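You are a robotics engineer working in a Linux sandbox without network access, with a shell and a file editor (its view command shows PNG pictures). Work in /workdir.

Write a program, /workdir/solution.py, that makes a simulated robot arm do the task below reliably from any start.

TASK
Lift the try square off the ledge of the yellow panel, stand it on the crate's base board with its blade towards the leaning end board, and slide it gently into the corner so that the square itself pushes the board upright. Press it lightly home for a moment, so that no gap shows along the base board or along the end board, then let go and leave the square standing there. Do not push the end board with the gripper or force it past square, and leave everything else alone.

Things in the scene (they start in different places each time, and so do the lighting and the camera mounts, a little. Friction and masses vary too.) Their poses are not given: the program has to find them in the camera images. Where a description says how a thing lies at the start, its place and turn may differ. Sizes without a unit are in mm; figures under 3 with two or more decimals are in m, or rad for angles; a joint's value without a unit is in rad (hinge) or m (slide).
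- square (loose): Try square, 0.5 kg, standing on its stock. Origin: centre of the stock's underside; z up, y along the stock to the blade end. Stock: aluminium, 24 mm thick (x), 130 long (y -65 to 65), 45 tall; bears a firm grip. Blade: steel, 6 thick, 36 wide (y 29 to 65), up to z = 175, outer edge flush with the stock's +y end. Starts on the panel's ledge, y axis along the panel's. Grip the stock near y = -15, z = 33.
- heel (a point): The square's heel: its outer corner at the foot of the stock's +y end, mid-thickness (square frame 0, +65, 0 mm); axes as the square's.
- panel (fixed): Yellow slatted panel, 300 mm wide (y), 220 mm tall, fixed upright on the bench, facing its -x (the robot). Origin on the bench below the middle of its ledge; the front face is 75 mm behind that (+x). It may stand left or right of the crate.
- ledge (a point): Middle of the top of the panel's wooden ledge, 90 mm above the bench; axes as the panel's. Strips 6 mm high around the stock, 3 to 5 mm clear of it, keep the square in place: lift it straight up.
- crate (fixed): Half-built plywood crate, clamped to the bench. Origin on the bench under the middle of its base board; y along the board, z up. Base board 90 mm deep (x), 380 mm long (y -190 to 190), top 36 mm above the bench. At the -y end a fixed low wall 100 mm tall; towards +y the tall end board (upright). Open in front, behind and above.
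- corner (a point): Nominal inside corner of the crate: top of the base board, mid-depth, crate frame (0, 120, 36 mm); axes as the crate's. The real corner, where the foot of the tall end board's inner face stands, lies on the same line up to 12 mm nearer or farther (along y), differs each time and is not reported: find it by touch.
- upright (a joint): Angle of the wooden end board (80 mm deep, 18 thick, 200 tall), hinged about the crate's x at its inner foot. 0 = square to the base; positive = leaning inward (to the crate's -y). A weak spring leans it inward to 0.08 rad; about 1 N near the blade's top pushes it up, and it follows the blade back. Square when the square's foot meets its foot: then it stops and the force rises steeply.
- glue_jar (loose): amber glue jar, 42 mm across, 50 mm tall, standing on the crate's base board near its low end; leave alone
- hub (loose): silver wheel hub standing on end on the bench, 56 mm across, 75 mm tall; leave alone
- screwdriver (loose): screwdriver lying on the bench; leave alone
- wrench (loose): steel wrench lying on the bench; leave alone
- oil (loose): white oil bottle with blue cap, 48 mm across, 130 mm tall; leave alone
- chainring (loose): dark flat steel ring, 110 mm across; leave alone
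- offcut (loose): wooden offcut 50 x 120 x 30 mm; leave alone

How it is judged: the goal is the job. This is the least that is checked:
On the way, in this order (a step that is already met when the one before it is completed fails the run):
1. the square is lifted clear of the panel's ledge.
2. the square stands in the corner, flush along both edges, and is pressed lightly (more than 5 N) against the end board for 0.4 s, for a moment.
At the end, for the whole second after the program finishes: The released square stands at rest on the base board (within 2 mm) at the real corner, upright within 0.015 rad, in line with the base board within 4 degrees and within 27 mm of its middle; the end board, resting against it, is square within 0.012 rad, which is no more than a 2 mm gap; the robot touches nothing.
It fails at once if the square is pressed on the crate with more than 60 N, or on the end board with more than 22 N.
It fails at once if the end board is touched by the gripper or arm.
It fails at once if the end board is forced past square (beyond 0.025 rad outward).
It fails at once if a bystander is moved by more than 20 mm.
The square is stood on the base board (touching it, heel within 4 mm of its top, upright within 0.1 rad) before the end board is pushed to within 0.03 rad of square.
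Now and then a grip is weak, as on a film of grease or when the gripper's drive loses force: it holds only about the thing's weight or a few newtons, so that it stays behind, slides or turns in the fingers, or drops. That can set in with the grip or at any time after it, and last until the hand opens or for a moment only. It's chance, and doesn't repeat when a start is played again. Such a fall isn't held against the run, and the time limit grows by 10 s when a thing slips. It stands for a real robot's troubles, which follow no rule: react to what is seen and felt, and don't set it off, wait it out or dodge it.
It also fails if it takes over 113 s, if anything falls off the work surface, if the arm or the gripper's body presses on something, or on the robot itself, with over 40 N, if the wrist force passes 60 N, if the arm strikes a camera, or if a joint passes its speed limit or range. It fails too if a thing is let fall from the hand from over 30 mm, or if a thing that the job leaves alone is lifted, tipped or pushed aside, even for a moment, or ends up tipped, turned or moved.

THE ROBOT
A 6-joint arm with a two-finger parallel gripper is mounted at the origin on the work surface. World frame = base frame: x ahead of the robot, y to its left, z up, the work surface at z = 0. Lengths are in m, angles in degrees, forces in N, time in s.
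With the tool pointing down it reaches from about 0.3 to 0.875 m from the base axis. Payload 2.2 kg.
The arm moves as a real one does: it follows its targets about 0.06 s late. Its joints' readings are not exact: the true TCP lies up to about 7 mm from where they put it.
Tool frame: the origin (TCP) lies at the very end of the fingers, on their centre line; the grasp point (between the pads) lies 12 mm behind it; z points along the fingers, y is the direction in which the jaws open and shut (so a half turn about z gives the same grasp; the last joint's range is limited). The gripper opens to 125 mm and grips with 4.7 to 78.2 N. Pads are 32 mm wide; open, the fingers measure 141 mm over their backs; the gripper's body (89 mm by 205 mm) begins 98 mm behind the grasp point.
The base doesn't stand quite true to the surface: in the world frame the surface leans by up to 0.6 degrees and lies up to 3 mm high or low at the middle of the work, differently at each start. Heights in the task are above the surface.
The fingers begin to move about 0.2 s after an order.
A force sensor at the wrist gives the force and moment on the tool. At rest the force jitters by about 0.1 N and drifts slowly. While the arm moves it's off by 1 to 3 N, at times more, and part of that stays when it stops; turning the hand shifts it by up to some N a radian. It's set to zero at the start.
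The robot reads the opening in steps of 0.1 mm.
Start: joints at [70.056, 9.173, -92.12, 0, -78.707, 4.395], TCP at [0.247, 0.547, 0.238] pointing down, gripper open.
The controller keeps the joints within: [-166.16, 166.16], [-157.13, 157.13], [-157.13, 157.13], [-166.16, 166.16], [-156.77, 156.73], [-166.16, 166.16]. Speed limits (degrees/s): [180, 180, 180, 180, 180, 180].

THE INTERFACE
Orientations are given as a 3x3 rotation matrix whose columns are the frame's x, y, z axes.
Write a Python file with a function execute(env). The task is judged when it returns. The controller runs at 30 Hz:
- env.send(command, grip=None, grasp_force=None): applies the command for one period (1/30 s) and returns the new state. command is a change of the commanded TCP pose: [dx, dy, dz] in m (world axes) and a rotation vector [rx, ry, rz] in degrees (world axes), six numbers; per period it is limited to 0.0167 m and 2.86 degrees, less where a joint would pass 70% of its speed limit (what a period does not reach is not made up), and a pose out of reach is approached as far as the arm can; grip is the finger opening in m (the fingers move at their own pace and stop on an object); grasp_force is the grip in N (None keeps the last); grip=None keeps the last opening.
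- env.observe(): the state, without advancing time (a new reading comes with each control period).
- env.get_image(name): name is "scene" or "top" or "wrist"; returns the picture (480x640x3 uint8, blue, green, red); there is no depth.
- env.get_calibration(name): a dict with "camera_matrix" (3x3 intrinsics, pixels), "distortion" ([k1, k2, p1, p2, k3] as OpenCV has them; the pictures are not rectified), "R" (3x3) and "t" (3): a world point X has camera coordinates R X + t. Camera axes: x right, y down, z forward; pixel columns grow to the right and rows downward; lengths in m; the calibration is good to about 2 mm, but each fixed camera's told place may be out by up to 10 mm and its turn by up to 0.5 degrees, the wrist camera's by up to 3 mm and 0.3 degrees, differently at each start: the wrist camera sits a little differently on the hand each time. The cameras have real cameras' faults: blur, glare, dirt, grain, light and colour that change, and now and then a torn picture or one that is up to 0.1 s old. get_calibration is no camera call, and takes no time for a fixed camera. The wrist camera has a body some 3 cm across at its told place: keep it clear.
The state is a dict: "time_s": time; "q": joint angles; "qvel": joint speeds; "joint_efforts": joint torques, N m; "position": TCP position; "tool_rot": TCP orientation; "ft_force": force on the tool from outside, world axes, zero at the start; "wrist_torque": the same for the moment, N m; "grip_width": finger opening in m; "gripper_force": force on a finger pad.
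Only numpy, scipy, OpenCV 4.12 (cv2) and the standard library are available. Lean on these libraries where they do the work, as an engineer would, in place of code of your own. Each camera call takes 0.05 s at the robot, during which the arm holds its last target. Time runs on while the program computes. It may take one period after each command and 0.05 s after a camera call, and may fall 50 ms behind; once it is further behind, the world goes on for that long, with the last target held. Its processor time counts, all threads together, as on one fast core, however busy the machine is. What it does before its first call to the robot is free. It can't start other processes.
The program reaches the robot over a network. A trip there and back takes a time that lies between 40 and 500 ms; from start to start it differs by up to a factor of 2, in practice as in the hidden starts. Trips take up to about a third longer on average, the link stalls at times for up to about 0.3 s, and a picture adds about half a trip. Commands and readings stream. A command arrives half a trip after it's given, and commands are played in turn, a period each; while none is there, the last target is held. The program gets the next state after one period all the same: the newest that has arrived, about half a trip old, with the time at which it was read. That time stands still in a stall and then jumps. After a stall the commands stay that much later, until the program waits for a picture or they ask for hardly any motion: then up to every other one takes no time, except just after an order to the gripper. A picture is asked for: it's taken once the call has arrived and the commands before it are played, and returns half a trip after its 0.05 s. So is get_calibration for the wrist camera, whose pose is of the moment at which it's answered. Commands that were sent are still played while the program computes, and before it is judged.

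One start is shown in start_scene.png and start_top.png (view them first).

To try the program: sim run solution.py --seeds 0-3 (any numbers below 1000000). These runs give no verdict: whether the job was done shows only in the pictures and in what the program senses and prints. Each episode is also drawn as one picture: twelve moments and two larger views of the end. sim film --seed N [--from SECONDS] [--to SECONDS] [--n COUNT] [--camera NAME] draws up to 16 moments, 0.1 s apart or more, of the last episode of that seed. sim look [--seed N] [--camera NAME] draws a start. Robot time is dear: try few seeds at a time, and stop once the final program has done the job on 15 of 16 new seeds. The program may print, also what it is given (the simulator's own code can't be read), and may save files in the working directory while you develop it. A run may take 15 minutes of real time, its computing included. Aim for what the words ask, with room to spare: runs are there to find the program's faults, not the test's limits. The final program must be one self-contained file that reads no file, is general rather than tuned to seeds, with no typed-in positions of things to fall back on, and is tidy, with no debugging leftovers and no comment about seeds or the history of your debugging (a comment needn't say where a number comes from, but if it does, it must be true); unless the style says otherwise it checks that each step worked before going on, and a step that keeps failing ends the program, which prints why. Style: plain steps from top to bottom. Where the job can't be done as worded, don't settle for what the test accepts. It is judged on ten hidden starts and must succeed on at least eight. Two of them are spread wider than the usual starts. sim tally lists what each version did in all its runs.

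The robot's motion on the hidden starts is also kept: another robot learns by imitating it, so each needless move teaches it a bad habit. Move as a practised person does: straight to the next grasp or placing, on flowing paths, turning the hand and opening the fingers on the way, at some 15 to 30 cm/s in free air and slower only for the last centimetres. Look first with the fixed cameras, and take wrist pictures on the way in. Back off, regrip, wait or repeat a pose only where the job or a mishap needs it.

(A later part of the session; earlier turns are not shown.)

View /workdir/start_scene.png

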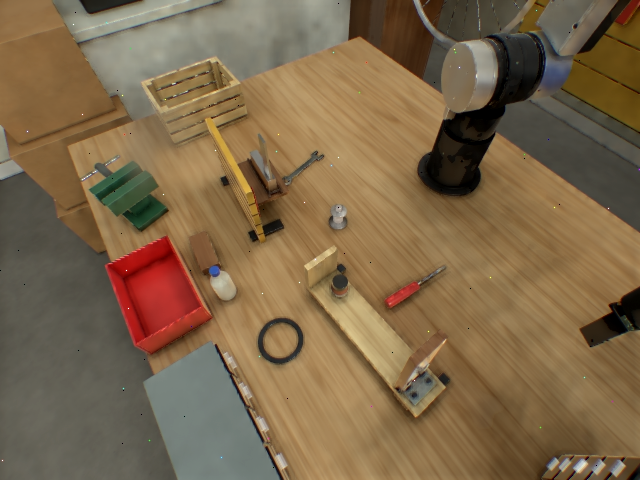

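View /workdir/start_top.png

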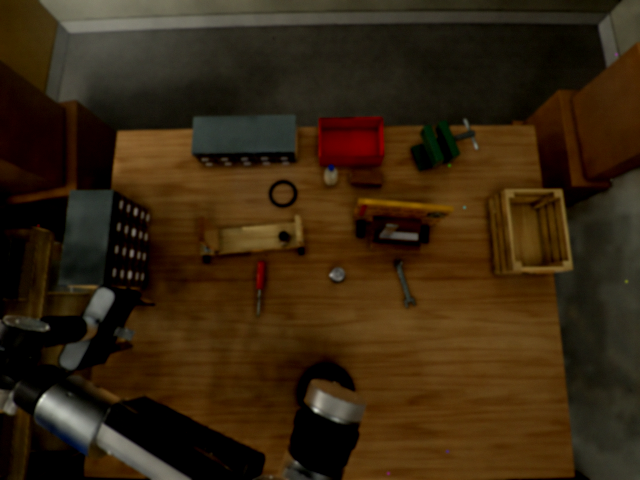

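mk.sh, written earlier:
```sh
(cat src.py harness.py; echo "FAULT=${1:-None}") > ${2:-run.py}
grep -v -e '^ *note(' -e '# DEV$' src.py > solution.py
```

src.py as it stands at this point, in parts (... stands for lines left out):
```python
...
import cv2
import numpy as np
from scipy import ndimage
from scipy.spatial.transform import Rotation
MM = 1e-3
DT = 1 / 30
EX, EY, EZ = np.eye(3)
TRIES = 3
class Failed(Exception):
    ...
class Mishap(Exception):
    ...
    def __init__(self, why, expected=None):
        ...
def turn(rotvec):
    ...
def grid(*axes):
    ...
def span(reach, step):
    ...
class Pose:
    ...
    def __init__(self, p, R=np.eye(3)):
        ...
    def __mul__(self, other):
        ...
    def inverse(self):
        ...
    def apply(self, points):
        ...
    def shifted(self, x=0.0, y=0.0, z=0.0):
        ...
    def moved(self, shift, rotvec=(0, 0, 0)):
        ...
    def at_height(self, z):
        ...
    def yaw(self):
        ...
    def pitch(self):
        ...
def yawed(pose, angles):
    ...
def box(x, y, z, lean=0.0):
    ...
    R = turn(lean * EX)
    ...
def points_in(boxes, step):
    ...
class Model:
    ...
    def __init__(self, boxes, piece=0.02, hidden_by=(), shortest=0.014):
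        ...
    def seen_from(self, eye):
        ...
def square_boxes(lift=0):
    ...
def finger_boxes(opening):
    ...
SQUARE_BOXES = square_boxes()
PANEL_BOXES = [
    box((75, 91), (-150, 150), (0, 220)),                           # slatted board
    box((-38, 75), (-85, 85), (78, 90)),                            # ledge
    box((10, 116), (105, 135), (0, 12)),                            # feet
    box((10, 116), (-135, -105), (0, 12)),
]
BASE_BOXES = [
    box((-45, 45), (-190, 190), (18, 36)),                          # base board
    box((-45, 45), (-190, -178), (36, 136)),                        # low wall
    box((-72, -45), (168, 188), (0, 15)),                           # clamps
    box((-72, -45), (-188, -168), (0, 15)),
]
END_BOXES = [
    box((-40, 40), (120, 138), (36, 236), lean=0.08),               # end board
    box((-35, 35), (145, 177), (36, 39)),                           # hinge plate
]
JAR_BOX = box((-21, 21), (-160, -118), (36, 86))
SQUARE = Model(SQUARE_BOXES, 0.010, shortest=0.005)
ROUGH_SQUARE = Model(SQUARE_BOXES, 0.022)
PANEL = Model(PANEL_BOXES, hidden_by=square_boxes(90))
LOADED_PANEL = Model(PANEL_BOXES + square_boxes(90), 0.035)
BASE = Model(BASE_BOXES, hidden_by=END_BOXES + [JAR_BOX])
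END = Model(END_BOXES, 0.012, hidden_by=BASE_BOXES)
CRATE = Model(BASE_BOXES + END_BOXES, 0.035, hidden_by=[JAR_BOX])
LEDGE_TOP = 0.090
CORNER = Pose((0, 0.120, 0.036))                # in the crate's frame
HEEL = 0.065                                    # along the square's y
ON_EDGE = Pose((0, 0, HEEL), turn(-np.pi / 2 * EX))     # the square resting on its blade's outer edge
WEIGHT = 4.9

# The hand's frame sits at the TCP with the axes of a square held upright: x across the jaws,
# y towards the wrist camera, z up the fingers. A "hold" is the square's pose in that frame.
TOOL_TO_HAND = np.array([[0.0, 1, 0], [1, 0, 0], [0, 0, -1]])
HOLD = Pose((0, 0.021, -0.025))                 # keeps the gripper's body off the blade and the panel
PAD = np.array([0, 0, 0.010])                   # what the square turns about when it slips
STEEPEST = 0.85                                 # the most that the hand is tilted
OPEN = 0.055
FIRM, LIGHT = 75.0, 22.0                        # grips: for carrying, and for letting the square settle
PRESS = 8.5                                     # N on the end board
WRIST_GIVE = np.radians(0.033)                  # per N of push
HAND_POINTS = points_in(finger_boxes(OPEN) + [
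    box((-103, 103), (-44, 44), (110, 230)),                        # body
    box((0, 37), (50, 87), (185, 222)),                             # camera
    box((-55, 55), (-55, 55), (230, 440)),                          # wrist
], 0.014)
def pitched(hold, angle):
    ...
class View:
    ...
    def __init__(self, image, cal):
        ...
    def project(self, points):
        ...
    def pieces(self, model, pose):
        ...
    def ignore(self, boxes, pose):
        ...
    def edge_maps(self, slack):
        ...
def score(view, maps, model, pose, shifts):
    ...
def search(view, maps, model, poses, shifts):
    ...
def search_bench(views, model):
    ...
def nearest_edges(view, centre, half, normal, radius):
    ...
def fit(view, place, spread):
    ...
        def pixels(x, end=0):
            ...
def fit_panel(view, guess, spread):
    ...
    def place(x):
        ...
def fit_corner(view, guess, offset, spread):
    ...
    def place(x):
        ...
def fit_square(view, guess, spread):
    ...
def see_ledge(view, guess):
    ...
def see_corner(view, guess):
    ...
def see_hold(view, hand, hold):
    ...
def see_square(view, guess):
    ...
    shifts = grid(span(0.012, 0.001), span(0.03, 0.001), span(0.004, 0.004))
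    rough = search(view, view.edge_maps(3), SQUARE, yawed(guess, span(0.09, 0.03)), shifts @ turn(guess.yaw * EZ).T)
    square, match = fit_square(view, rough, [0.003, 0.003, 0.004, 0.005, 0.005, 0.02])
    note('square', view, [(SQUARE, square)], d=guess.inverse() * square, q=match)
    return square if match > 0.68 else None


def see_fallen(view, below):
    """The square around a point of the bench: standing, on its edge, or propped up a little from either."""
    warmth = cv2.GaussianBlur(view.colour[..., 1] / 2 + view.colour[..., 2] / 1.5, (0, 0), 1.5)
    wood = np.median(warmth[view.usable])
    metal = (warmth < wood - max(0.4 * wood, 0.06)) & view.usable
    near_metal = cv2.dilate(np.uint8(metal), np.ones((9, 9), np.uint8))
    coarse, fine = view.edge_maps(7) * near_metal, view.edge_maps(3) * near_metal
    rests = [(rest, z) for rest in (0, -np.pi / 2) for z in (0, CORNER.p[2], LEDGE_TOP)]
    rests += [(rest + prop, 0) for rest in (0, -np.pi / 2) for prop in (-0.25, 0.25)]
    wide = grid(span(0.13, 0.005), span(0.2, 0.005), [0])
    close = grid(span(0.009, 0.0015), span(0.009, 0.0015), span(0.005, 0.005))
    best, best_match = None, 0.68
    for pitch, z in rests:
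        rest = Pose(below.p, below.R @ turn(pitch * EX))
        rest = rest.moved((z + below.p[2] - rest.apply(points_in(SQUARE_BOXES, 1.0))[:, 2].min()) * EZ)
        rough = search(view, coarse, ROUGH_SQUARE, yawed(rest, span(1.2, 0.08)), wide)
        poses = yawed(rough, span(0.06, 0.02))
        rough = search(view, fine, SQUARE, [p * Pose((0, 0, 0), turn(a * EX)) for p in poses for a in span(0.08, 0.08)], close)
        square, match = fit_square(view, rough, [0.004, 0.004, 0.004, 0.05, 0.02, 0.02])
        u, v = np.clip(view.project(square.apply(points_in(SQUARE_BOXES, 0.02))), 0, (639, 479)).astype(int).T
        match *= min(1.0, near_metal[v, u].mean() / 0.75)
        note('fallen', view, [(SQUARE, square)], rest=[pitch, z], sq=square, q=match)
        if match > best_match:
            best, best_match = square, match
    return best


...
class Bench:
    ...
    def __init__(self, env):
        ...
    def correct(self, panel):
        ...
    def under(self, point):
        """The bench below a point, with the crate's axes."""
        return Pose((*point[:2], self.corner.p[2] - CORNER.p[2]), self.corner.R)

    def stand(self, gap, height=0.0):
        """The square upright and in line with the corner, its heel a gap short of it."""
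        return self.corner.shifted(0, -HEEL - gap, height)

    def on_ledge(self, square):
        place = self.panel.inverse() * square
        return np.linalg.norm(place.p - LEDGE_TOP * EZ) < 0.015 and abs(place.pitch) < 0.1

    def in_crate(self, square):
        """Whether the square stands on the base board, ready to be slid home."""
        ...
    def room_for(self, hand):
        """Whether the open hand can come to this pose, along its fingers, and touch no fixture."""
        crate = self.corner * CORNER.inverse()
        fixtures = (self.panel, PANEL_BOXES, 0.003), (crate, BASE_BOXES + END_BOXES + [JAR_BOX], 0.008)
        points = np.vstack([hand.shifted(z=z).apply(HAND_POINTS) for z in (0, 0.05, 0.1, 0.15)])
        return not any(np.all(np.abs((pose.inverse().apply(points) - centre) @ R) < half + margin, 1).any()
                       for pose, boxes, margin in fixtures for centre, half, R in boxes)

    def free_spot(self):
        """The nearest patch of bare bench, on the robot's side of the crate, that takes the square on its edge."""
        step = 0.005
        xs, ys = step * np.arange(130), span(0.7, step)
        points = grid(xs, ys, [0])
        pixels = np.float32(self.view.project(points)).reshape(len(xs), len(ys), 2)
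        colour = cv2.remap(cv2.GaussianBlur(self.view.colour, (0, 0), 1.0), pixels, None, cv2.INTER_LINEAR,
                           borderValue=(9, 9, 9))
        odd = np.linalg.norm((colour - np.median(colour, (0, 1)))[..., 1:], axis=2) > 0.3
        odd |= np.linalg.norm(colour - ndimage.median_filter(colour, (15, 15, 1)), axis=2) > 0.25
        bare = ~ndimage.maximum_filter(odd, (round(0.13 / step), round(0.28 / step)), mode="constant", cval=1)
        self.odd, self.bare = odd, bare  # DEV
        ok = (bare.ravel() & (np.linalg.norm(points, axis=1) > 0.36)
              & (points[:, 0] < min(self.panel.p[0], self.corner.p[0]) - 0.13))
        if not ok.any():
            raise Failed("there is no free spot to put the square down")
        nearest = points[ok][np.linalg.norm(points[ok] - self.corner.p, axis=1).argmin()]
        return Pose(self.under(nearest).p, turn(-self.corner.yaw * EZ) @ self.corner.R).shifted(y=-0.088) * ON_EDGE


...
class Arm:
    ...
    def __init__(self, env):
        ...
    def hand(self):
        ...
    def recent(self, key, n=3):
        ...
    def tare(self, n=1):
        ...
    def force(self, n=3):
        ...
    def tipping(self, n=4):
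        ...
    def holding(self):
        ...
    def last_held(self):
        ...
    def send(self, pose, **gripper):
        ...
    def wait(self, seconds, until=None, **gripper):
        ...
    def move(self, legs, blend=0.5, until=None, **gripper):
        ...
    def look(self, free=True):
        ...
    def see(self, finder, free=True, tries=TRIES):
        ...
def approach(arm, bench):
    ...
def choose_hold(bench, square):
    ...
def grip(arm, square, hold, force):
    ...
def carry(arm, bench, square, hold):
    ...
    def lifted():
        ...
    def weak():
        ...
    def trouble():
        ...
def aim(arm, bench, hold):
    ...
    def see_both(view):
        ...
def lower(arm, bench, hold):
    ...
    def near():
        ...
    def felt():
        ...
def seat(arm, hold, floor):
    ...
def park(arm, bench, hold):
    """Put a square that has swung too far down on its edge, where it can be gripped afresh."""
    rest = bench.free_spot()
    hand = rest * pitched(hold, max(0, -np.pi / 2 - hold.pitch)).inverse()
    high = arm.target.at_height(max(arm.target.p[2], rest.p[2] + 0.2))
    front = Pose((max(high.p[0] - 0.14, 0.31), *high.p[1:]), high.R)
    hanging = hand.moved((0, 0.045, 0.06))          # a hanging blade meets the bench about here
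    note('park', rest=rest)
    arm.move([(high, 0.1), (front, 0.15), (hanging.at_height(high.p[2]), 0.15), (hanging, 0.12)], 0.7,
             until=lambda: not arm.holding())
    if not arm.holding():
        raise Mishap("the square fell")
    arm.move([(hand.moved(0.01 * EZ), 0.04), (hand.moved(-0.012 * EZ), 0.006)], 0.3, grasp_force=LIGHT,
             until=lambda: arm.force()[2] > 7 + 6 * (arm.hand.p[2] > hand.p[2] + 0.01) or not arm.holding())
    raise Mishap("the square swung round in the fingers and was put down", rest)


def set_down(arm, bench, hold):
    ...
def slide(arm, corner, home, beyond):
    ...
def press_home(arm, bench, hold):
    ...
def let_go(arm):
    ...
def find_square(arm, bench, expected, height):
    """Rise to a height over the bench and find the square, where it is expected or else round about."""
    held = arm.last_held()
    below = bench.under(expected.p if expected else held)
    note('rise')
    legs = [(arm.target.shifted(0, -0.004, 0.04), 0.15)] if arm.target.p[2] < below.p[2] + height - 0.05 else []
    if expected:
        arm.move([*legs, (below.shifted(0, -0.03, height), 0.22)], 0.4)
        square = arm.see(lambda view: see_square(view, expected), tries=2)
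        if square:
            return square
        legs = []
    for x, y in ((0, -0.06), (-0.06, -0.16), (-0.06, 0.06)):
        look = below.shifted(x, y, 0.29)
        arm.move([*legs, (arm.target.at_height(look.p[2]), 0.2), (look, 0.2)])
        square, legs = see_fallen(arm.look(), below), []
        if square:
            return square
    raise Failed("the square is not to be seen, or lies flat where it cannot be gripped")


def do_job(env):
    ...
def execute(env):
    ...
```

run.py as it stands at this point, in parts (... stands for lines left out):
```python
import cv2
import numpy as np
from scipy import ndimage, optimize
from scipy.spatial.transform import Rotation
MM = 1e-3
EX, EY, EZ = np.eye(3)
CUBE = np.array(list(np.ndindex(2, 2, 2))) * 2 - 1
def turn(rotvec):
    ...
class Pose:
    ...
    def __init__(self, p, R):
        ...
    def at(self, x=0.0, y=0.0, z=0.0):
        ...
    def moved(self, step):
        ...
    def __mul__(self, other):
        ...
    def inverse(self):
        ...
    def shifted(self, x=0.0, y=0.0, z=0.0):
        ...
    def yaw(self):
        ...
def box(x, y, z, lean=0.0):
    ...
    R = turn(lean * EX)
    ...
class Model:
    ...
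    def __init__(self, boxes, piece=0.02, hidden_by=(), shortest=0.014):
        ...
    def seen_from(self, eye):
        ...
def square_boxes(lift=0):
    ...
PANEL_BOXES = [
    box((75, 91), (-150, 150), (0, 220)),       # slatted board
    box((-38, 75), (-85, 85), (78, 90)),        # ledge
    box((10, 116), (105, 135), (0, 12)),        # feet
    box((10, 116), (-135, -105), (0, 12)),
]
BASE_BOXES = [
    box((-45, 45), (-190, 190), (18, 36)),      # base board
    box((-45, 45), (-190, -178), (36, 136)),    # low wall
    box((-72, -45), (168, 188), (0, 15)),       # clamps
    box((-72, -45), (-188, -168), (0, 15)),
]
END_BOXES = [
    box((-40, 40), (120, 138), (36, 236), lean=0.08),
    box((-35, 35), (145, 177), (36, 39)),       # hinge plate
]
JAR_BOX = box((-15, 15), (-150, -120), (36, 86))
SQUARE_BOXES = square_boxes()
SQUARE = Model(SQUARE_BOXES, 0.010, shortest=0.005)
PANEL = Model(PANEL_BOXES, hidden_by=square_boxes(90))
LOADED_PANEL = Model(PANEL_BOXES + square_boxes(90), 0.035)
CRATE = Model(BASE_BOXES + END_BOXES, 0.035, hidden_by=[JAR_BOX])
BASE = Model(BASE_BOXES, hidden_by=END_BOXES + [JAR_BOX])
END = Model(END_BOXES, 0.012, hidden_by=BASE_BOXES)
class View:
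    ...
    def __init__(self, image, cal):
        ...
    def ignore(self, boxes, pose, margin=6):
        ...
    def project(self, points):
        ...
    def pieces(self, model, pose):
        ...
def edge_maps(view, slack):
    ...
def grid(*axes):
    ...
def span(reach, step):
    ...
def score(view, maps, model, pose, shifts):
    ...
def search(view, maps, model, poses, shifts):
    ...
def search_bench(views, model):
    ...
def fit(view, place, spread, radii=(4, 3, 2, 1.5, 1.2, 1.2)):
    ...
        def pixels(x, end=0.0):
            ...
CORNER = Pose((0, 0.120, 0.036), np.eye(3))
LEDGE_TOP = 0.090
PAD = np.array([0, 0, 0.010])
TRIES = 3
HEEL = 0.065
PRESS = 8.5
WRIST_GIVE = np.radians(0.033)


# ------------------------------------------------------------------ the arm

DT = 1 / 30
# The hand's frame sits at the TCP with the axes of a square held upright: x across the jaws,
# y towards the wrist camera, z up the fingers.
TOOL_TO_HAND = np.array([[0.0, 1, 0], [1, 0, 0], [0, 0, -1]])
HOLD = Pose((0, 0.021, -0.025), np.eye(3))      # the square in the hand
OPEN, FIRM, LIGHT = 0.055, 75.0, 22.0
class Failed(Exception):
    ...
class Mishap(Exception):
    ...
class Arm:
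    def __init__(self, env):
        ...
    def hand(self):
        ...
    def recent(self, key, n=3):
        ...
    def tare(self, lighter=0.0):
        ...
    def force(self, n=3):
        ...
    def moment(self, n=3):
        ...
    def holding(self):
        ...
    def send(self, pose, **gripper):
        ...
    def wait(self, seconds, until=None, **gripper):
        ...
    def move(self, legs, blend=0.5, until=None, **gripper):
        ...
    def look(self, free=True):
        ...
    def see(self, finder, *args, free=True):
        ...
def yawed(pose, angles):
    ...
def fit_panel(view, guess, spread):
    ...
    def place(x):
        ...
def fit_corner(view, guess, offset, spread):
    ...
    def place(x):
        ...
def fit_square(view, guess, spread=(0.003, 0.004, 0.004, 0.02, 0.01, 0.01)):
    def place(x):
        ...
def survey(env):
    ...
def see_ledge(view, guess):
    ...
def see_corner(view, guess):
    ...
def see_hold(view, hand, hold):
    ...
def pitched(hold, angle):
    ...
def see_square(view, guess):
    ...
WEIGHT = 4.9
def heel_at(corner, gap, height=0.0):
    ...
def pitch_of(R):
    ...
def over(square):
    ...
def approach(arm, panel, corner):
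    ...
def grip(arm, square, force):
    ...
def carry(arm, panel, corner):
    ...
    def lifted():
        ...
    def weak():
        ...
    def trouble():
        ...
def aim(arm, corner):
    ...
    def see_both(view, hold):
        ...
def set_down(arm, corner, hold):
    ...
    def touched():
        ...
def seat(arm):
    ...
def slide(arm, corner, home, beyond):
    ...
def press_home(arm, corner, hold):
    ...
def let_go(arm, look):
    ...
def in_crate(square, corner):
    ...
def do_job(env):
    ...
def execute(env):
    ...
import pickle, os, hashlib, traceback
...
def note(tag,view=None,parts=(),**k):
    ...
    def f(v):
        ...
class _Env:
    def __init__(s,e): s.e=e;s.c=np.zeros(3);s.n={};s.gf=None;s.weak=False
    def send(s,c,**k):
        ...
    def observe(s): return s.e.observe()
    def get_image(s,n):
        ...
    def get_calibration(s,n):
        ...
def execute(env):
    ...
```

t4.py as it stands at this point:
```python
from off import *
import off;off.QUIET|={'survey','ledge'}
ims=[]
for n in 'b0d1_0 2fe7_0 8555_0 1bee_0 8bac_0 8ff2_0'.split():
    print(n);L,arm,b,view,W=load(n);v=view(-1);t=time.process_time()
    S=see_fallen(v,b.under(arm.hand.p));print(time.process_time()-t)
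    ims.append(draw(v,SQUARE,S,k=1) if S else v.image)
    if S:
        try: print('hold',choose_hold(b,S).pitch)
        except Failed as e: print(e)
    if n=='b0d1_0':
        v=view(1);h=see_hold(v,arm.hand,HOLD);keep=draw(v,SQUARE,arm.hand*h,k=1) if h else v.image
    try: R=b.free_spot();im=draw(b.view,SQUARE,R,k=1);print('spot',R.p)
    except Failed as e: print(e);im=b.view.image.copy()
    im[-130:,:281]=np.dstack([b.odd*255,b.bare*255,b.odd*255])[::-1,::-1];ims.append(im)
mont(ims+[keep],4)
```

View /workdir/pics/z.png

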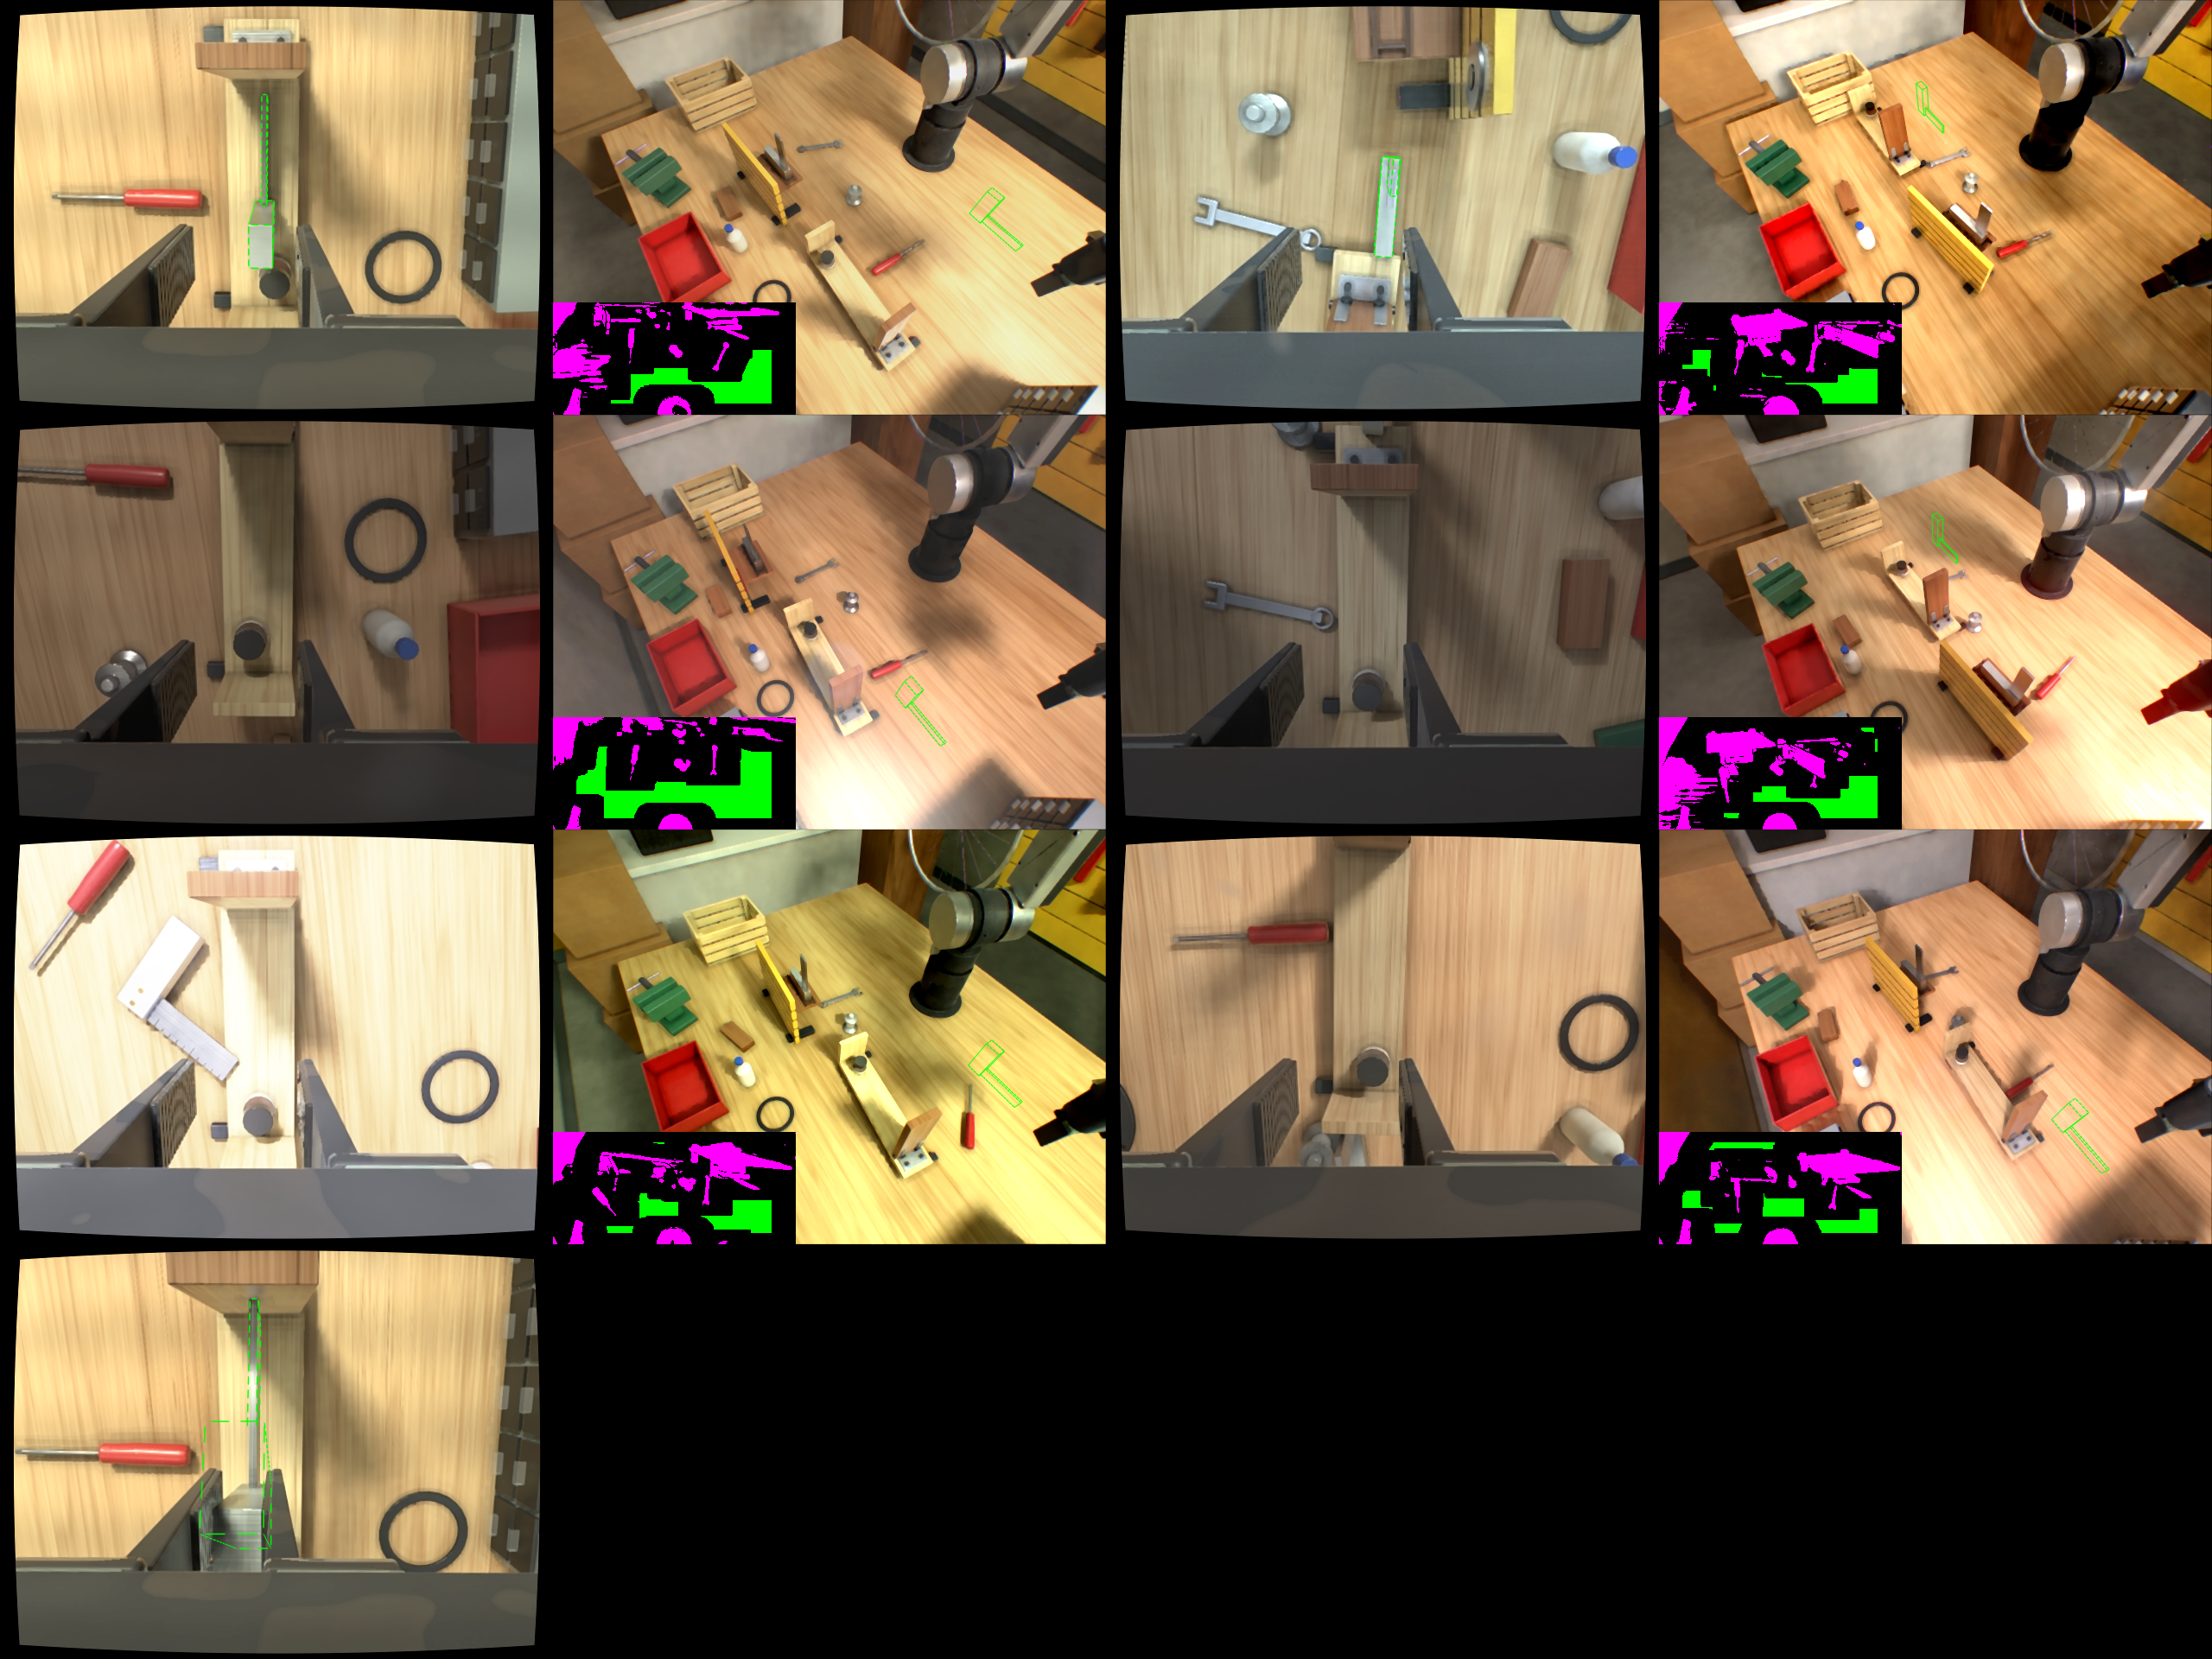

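```bash
cd /workdir; python3 - <<'E'
s=open('src.py').read()
def rep(a,b):
    global s
    assert s.count(a)==1,(s.count(a),a); s=s.replace(a,b)
rep('def see_fallen(view, below):','def see_fallen(view, bench, below):')
rep('see_fallen(arm.look(), below)','see_fallen(arm.look(), bench, below)')
a=s.index("    rests = [(rest, z)");b=s.index("        u, v = np.clip(view.project(square.apply")
s=s[:a]+'''    rests = [(pitch, z, 0.0) for pitch in (0, -np.pi / 2) for z in (0, CORNER.p[2], LEDGE_TOP)]
    rests += [(pitch + prop, 0, 0.08) for pitch in (0, -np.pi / 2) for prop in (-0.25, 0.25)]
    wide = grid(span(0.13, 0.005), span(0.2, 0.005), [0])
    close = grid(span(0.009, 0.0015), span(0.009, 0.0015), span(0.004, 0.004))
    best, best_match = None, 0.68
    for pitch, z, play in rests:
        rest = below * Pose((0, 0, z), turn(pitch * EX))
        rest = rest.moved((rest.p[2] - rest.apply(points_in(SQUARE_BOXES, 1.0))[:, 2].min()) * EZ)
        rough = search(view, coarse, ROUGH_SQUARE, yawed(rest, span(1.2, 0.08)), wide)
        poses = [pose * Pose((0, 0, 0), turn(a * EX)) for pose in yawed(rough, span(0.06, 0.02)) for a in span(play, 0.08)]
        square, match = fit_square(view, search(view, fine, SQUARE, poses, close),
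                                   [0.004, 0.004, 0.004, 0.005 + play, 0.005, 0.02])
        if not play and bench.support(square.shifted(0, 0.04, 0.02).p) != z:
            continue
'''+s[b:]
rep("match *= min(1.0, near_metal[v, u].mean() / 0.75)","match *= min(1.0, near_metal[v, u].mean() / 0.75) * (0.85 if play else 1)")
rep('''    def on_ledge(self''','''    def support(self, point):
        """The height of what lies under a point."""
        if np.all(np.abs(self.panel.inverse().apply(point)[:2] - (0.018, 0)) < (0.057, 0.085)):
            return LEDGE_TOP
        if np.all(np.abs((CORNER * self.corner.inverse()).apply(point)[:2]) < (0.045, 0.19)):
            return CORNER.p[2]
        return 0

    def on_ledge(self''')
rep('''        """Whether the open hand can come to this pose, along its fingers, and touch no fixture."""
''','''        """Whether the arm can bring the open hand to this pose, along its fingers, and touch no fixture."""
        for x, y, _ in (hand.shifted(z=WRIST).p, hand.shifted(z=WRIST + 0.15).p):
            if not 0.3 < np.hypot(x, y) < 0.87 or abs(np.arctan2(y, x) - hand.yaw - np.pi / 2) > 2.6:
                return False
''')
rep("OPEN = 0.055\n","WRIST = 0.393                                   # from the TCP to the wrist's centre\nOPEN = 0.055\n")
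a=s.index("        ok = (bare.ravel()");b=s.index("# ------------------------------------------------------------------ the arm")
s=s[:a]+'''        points = points.reshape(*bare.shape, 3)[::3, ::3][bare[::3, ::3]]
        points = points[(points[:, 0] > 0.19) & (np.linalg.norm(points, axis=1) > 0.39)
                        & (points[:, 0] < min(self.panel.p[0], self.corner.p[0]) - 0.12)]
        for point in sorted(points, key=lambda p: np.linalg.norm(p - self.corner.p)):
            rest = self.under(point).moved(0, -self.corner.yaw * EZ).shifted(y=-0.088) * ON_EDGE
            if self.room_for(rest * pitched(HOLD, -0.8).inverse()):
                return rest
        raise Failed("there is no free spot to put the square down")


'''+s[b:]
a=s.index("    high = arm.target.at_height(max(arm.target.p[2], rest");b=s.index('    raise Mishap("the square swung')
s=s[:a]+'''    high = arm.target.at_height(max(arm.target.p[2], rest.p[2] + 0.225))
    x = max(min(bench.panel.p[0], bench.corner.p[0]) - 0.14, 0.31)
    hanging = hand.moved((0, 0.045, 0.09))          # a hanging blade meets the bench below here
    way = [high, Pose((x, *high.p[1:]), high.R), Pose((x, hanging.p[1], high.p[2]), hand.R),
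           hanging.at_height(high.p[2]), hanging]
    note('park', rest=rest)
    if arm.move([(pose, 0.17) for pose in way], 0.7, until=lambda: not arm.holding()):
        raise Mishap("the square fell")
    note('land')
    arm.move([(hand.moved(0.01 * EZ), 0.04), (hand.moved(-0.01 * EZ), 0.01)], 0.3, grasp_force=LIGHT / 2,
             until=lambda: arm.force()[2] > 9 or not arm.holding())
'''+s[b:]
open('src.py','w').write(s)
E
sed -i 's/see_fallen(v,b.under/see_fallen(v,b,b.under/' t4.py; OMP_NUM_THREADS=1 python3 t4.py | grep -v 'q=0.[0-4]'
cat > filt.sh <<'E'
grep -v -e drawn -e survey -e ' ledge ' -e '^[0-9]* run' -e printed -e 'fallen.*q=0\.[0-4]' -e 'fallen.*q=0.0' | sed "s/peaks (forces.*limit)://"
E
sh mk.sh; sim run run.py --seeds 14-15 | sh filt.sh
sh mk.sh "('carry',45,999,0)" f2.py; sim run f2.py --seeds 17-18| sh filt.sh
```

```text
b0d1_0
   fallen rest=[-1.57  0.04] sq=[572.4 203.7  94.4][-89.6    1.55  -1.33] q=0.91
   fallen rest=[-1.82  0.  ] sq=[570.4 184.2 102.6][-107.43    3.21   -1.02] q=0.65
   fallen rest=[-1.32  0.  ] sq=[570.7 200.5  58.7][-80.5    2.23  -1.61] q=0.71
0.9873322359999999
hold -1.2000000000000002
   inhand hold=[  0.4 -21.8   8. ][-117.8    -0.09    0.18] q=0.67
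spot [ 0.30007601 -0.51847137  0.0628441 ]
2fe7_0
   fallen rest=[0. 0.] sq=[ 504.2 -123.2   -6.5][-0.49  0.32  2.48] q=0.85
   fallen rest=[-0.25  0.  ] sq=[ 503.6 -124.8    9.2][-13.37   0.14   2.13] q=0.57
   fallen rest=[0.25 0.  ] sq=[ 503.9 -112.3   17.3][7.19 0.13 1.84] q=0.51
1.0514696379999995
hold 0.0
spot [ 0.25530482 -0.57747616  0.06337696]
8555_0
0.9028515130000008
spot [0.45049778 0.30703334 0.06296525]
1bee_0
1.0756621209999988
spot [ 0.30048019 -0.48791088  0.05648901]
8bac_0
1.0545290089999995
spot [ 0.2399277  -0.59269075  0.06375833]
8ff2_0
0.9482076290000006
spot [0.30086095 0.38179905 0.06251777]
seed 14: ran (23.69 s, 0.87 s of it while the program computed)
   {'wrist_N': 11.32, 'joint_speed': 0.32}
    id 5f30_1
    11.0 inhand hold=[  0.3  19.2 -24. ][-0.04  0.15  0.03] q=0.912
    11.1 corner d=[-1.  -1.9 -0.8][-0.01 -0.04  0.12] q=0.8391
    19.0 hold left=-0.0046 got=-0.0006 resisted=1.0
    20.0 inhand hold=[  0.4  19.1 -23.9][ 0.29  0.16 -0.01] q=0.9911
    20.0 pressed sq=[0.6 0.4 2.6][0.15 0.03 0.01] on_board=7.6236 F=[ -1.33 -11.2    6.85]
    22.3 square d=[-0.   0.3 -2.4][ 0.08 -0.08  0.1 ] q=0.8995
    22.3 end d=[-0.   0.3 -2.4][ 0.08 -0.08  0.1 ]
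    The square stands in the corner.
seed 15: ran (25.83 s, 1.02 s of it while the program computed)
   {'wrist_N': 12.36, 'joint_speed': 0.29}
    id 5be1_2
    13.0 inhand hold=[ -2.4  22.8 -24.7][ 0.15  0.18 -0.15] q=0.933
    13.0 corner d=[-7.8  9.2  1. ][-0.07  0.04 -0.22] q=1.0
    21.2 hold left=-0.0044 got=0.0004 resisted=1.0
    22.1 inhand hold=[ -2.6  22.8 -24.8][0.05 0.18 0.01] q=0.979
    22.1 pressed sq=[ 0.7 -0.5  1.2][-0.15  0.23  0.04] on_board=7.8407 F=[  0.2  -11.28   8.64]
    24.4 square d=[-0.8 -0.1 -1.7][-0.03  0.05 -0.01] q=0.9689
    24.4 end d=[-0.8 -0.1 -1.7][-0.03  0.05 -0.01]
    The square stands in the corner.
seed 17: ran (57.35 s, 1.48 s of it while the program computed)
   {'wrist_N': 18.23, 'joint_speed': 0.46}
    id b0d1_1
    INJECT ('carry', 45, 999, 0)
    11.4 inhand hold=[ -5.   20.9 -30. ][ 0.19  0.31 -0.11] q=0.5095
    11.6 inhand hold=[  0.2 -22.7   7.3][-118.09   -0.04    0.13] q=0.646
    11.8 park rest=[ 300.1 -518.5   62.9][-89.59   0.05   0.05]
    At 21.8 s the square swung round in the fingers and was put down.
    24.4 square d=[  2.8   4.7 -20.3][-0.    0.12  0.5 ] q=0.8787
    33.8 inhand hold=[ -1.1  -9.6 -34.7][-44.9    0.27   0.06] q=0.8893
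    33.8 corner d=[0.5 2.8 2.4][ 0.01 -0.06 -0.05] q=0.98
    34.5 inhand hold=[ -1.4  -9.9 -37.9][-45.57   0.17   0.07] q=0.8878
    34.5 corner d=[-0.2 -2.   0.3][ 0.   -0.02 -0.06] q=1.0
    43.9 hold left=-0.0044 got=-0.0021 resisted=1.0
    44.8 inhand hold=[ -0.9 -10.4 -38.3][-45.94  -0.     0.03] q=0.8851
    44.8 pressed sq=[ 0.7  2.1 -4. ][-0.27 -0.07  0.12] on_board=8.8368 F=[ -3.87 -15.    15.51]
    47.5 square d=[ 0.3 -4.3 -0.2][-0.03  0.12  0.18] q=0.9217
    47.5 end d=[ 0.3 -4.3 -0.2][-0.03  0.12  0.18]
    The square did not stay in the corner.
    53.0 hold left=-0.0053 got=0.0008 resisted=1.0
    53.9 inhand hold=[ -0.3  19.4 -21.8][ 0.36  0.08 -0.06] q=0.9951
    53.9 pressed sq=[ 0.7 -2.6 -1. ][-0.21  0.16  0.32] on_board=7.4847 F=[  0.27 -10.71   8.74]
    55.9 square d=[-0.4 -0.1 -3.1][-0.04  0.03 -0.29] q=0.9344
    55.9 end d=[-0.4 -0.1 -3.1][-0.04  0.03 -0.29]
    The square stands in the corner.
seed 18: ran (60.74 s, 1.78 s of it while the program computed)
   {'wrist_N': 12.45, 'joint_speed': 0.44}
    id 7b5f_0
    INJECT ('carry', 45, 999, 0)
    10.9 inhand hold=[  1.7  18.3 -27.1][ 0.22 -0.11  0.03] q=0.2772
    11.1 inhand hold=[  0.6 -11.8 -46.5][-67.75   0.12  -0.02] q=0.8188
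    11.4 park rest=[ 255.  -578.1   62.2][-89.9    0.02   0.02]
    At 17.8 s the square swung round in the fingers and was put down.
    20.3 square d=[ 2.2  4.9 -6.3][-0.01  0.14  0.17] q=0.8375
    28.1 inhand hold=[ -0.3 -13.2 -30.5][-46.24   0.11   0.07] q=0.9032
    28.2 corner d=[ 4.  -0.4  0.7][-0.01 -0.04 -0.02] q=0.959
    38.1 hold left=-0.0068 got=-0.0031 resisted=1.0
    39.2 inhand hold=[  0.1 -13.7 -28.5][-46.03   0.13  -0.13] q=0.8142
    39.2 pressed sq=[ 0.7  1.3 -1.5][ 0.23  0.06 -0.16] on_board=7.4839 F=[ -1.1  -11.19  10.65]
    41.9 square d=[-1.6 -1.2 -2. ][ 0.07 -0.05  0.54] q=0.9167
    41.9 end d=[-1.6 -1.2 -2. ][ 0.07 -0.05  0.54]
    The square did not stay in the corner.
    At 48.6 s the square does not stand firmly on the base board.
    51.3 square d=[ 0.4 -0.1  3.7][0.   0.07 0.57] q=0.9666
    56.2 hold left=-0.0041 got=0.0 resisted=1.0
    57.2 inhand hold=[  0.4  20.8 -19.9][ 0.19  0.07 -0.01] q=0.87
    57.2 pressed sq=[-0.7 -0.1  0.2][0.31 0.04 1.06] on_board=7.6788 F=[-2.18 -9.82  4.8 ]
    59.3 square d=[ 0.1  0.2 -0.8][ 0.09 -0.07  0.13] q=0.8598
    59.3 end d=[ 0.1  0.2 -0.8][ 0.09 -0.07  0.13]
    The square stands in the corner.
```

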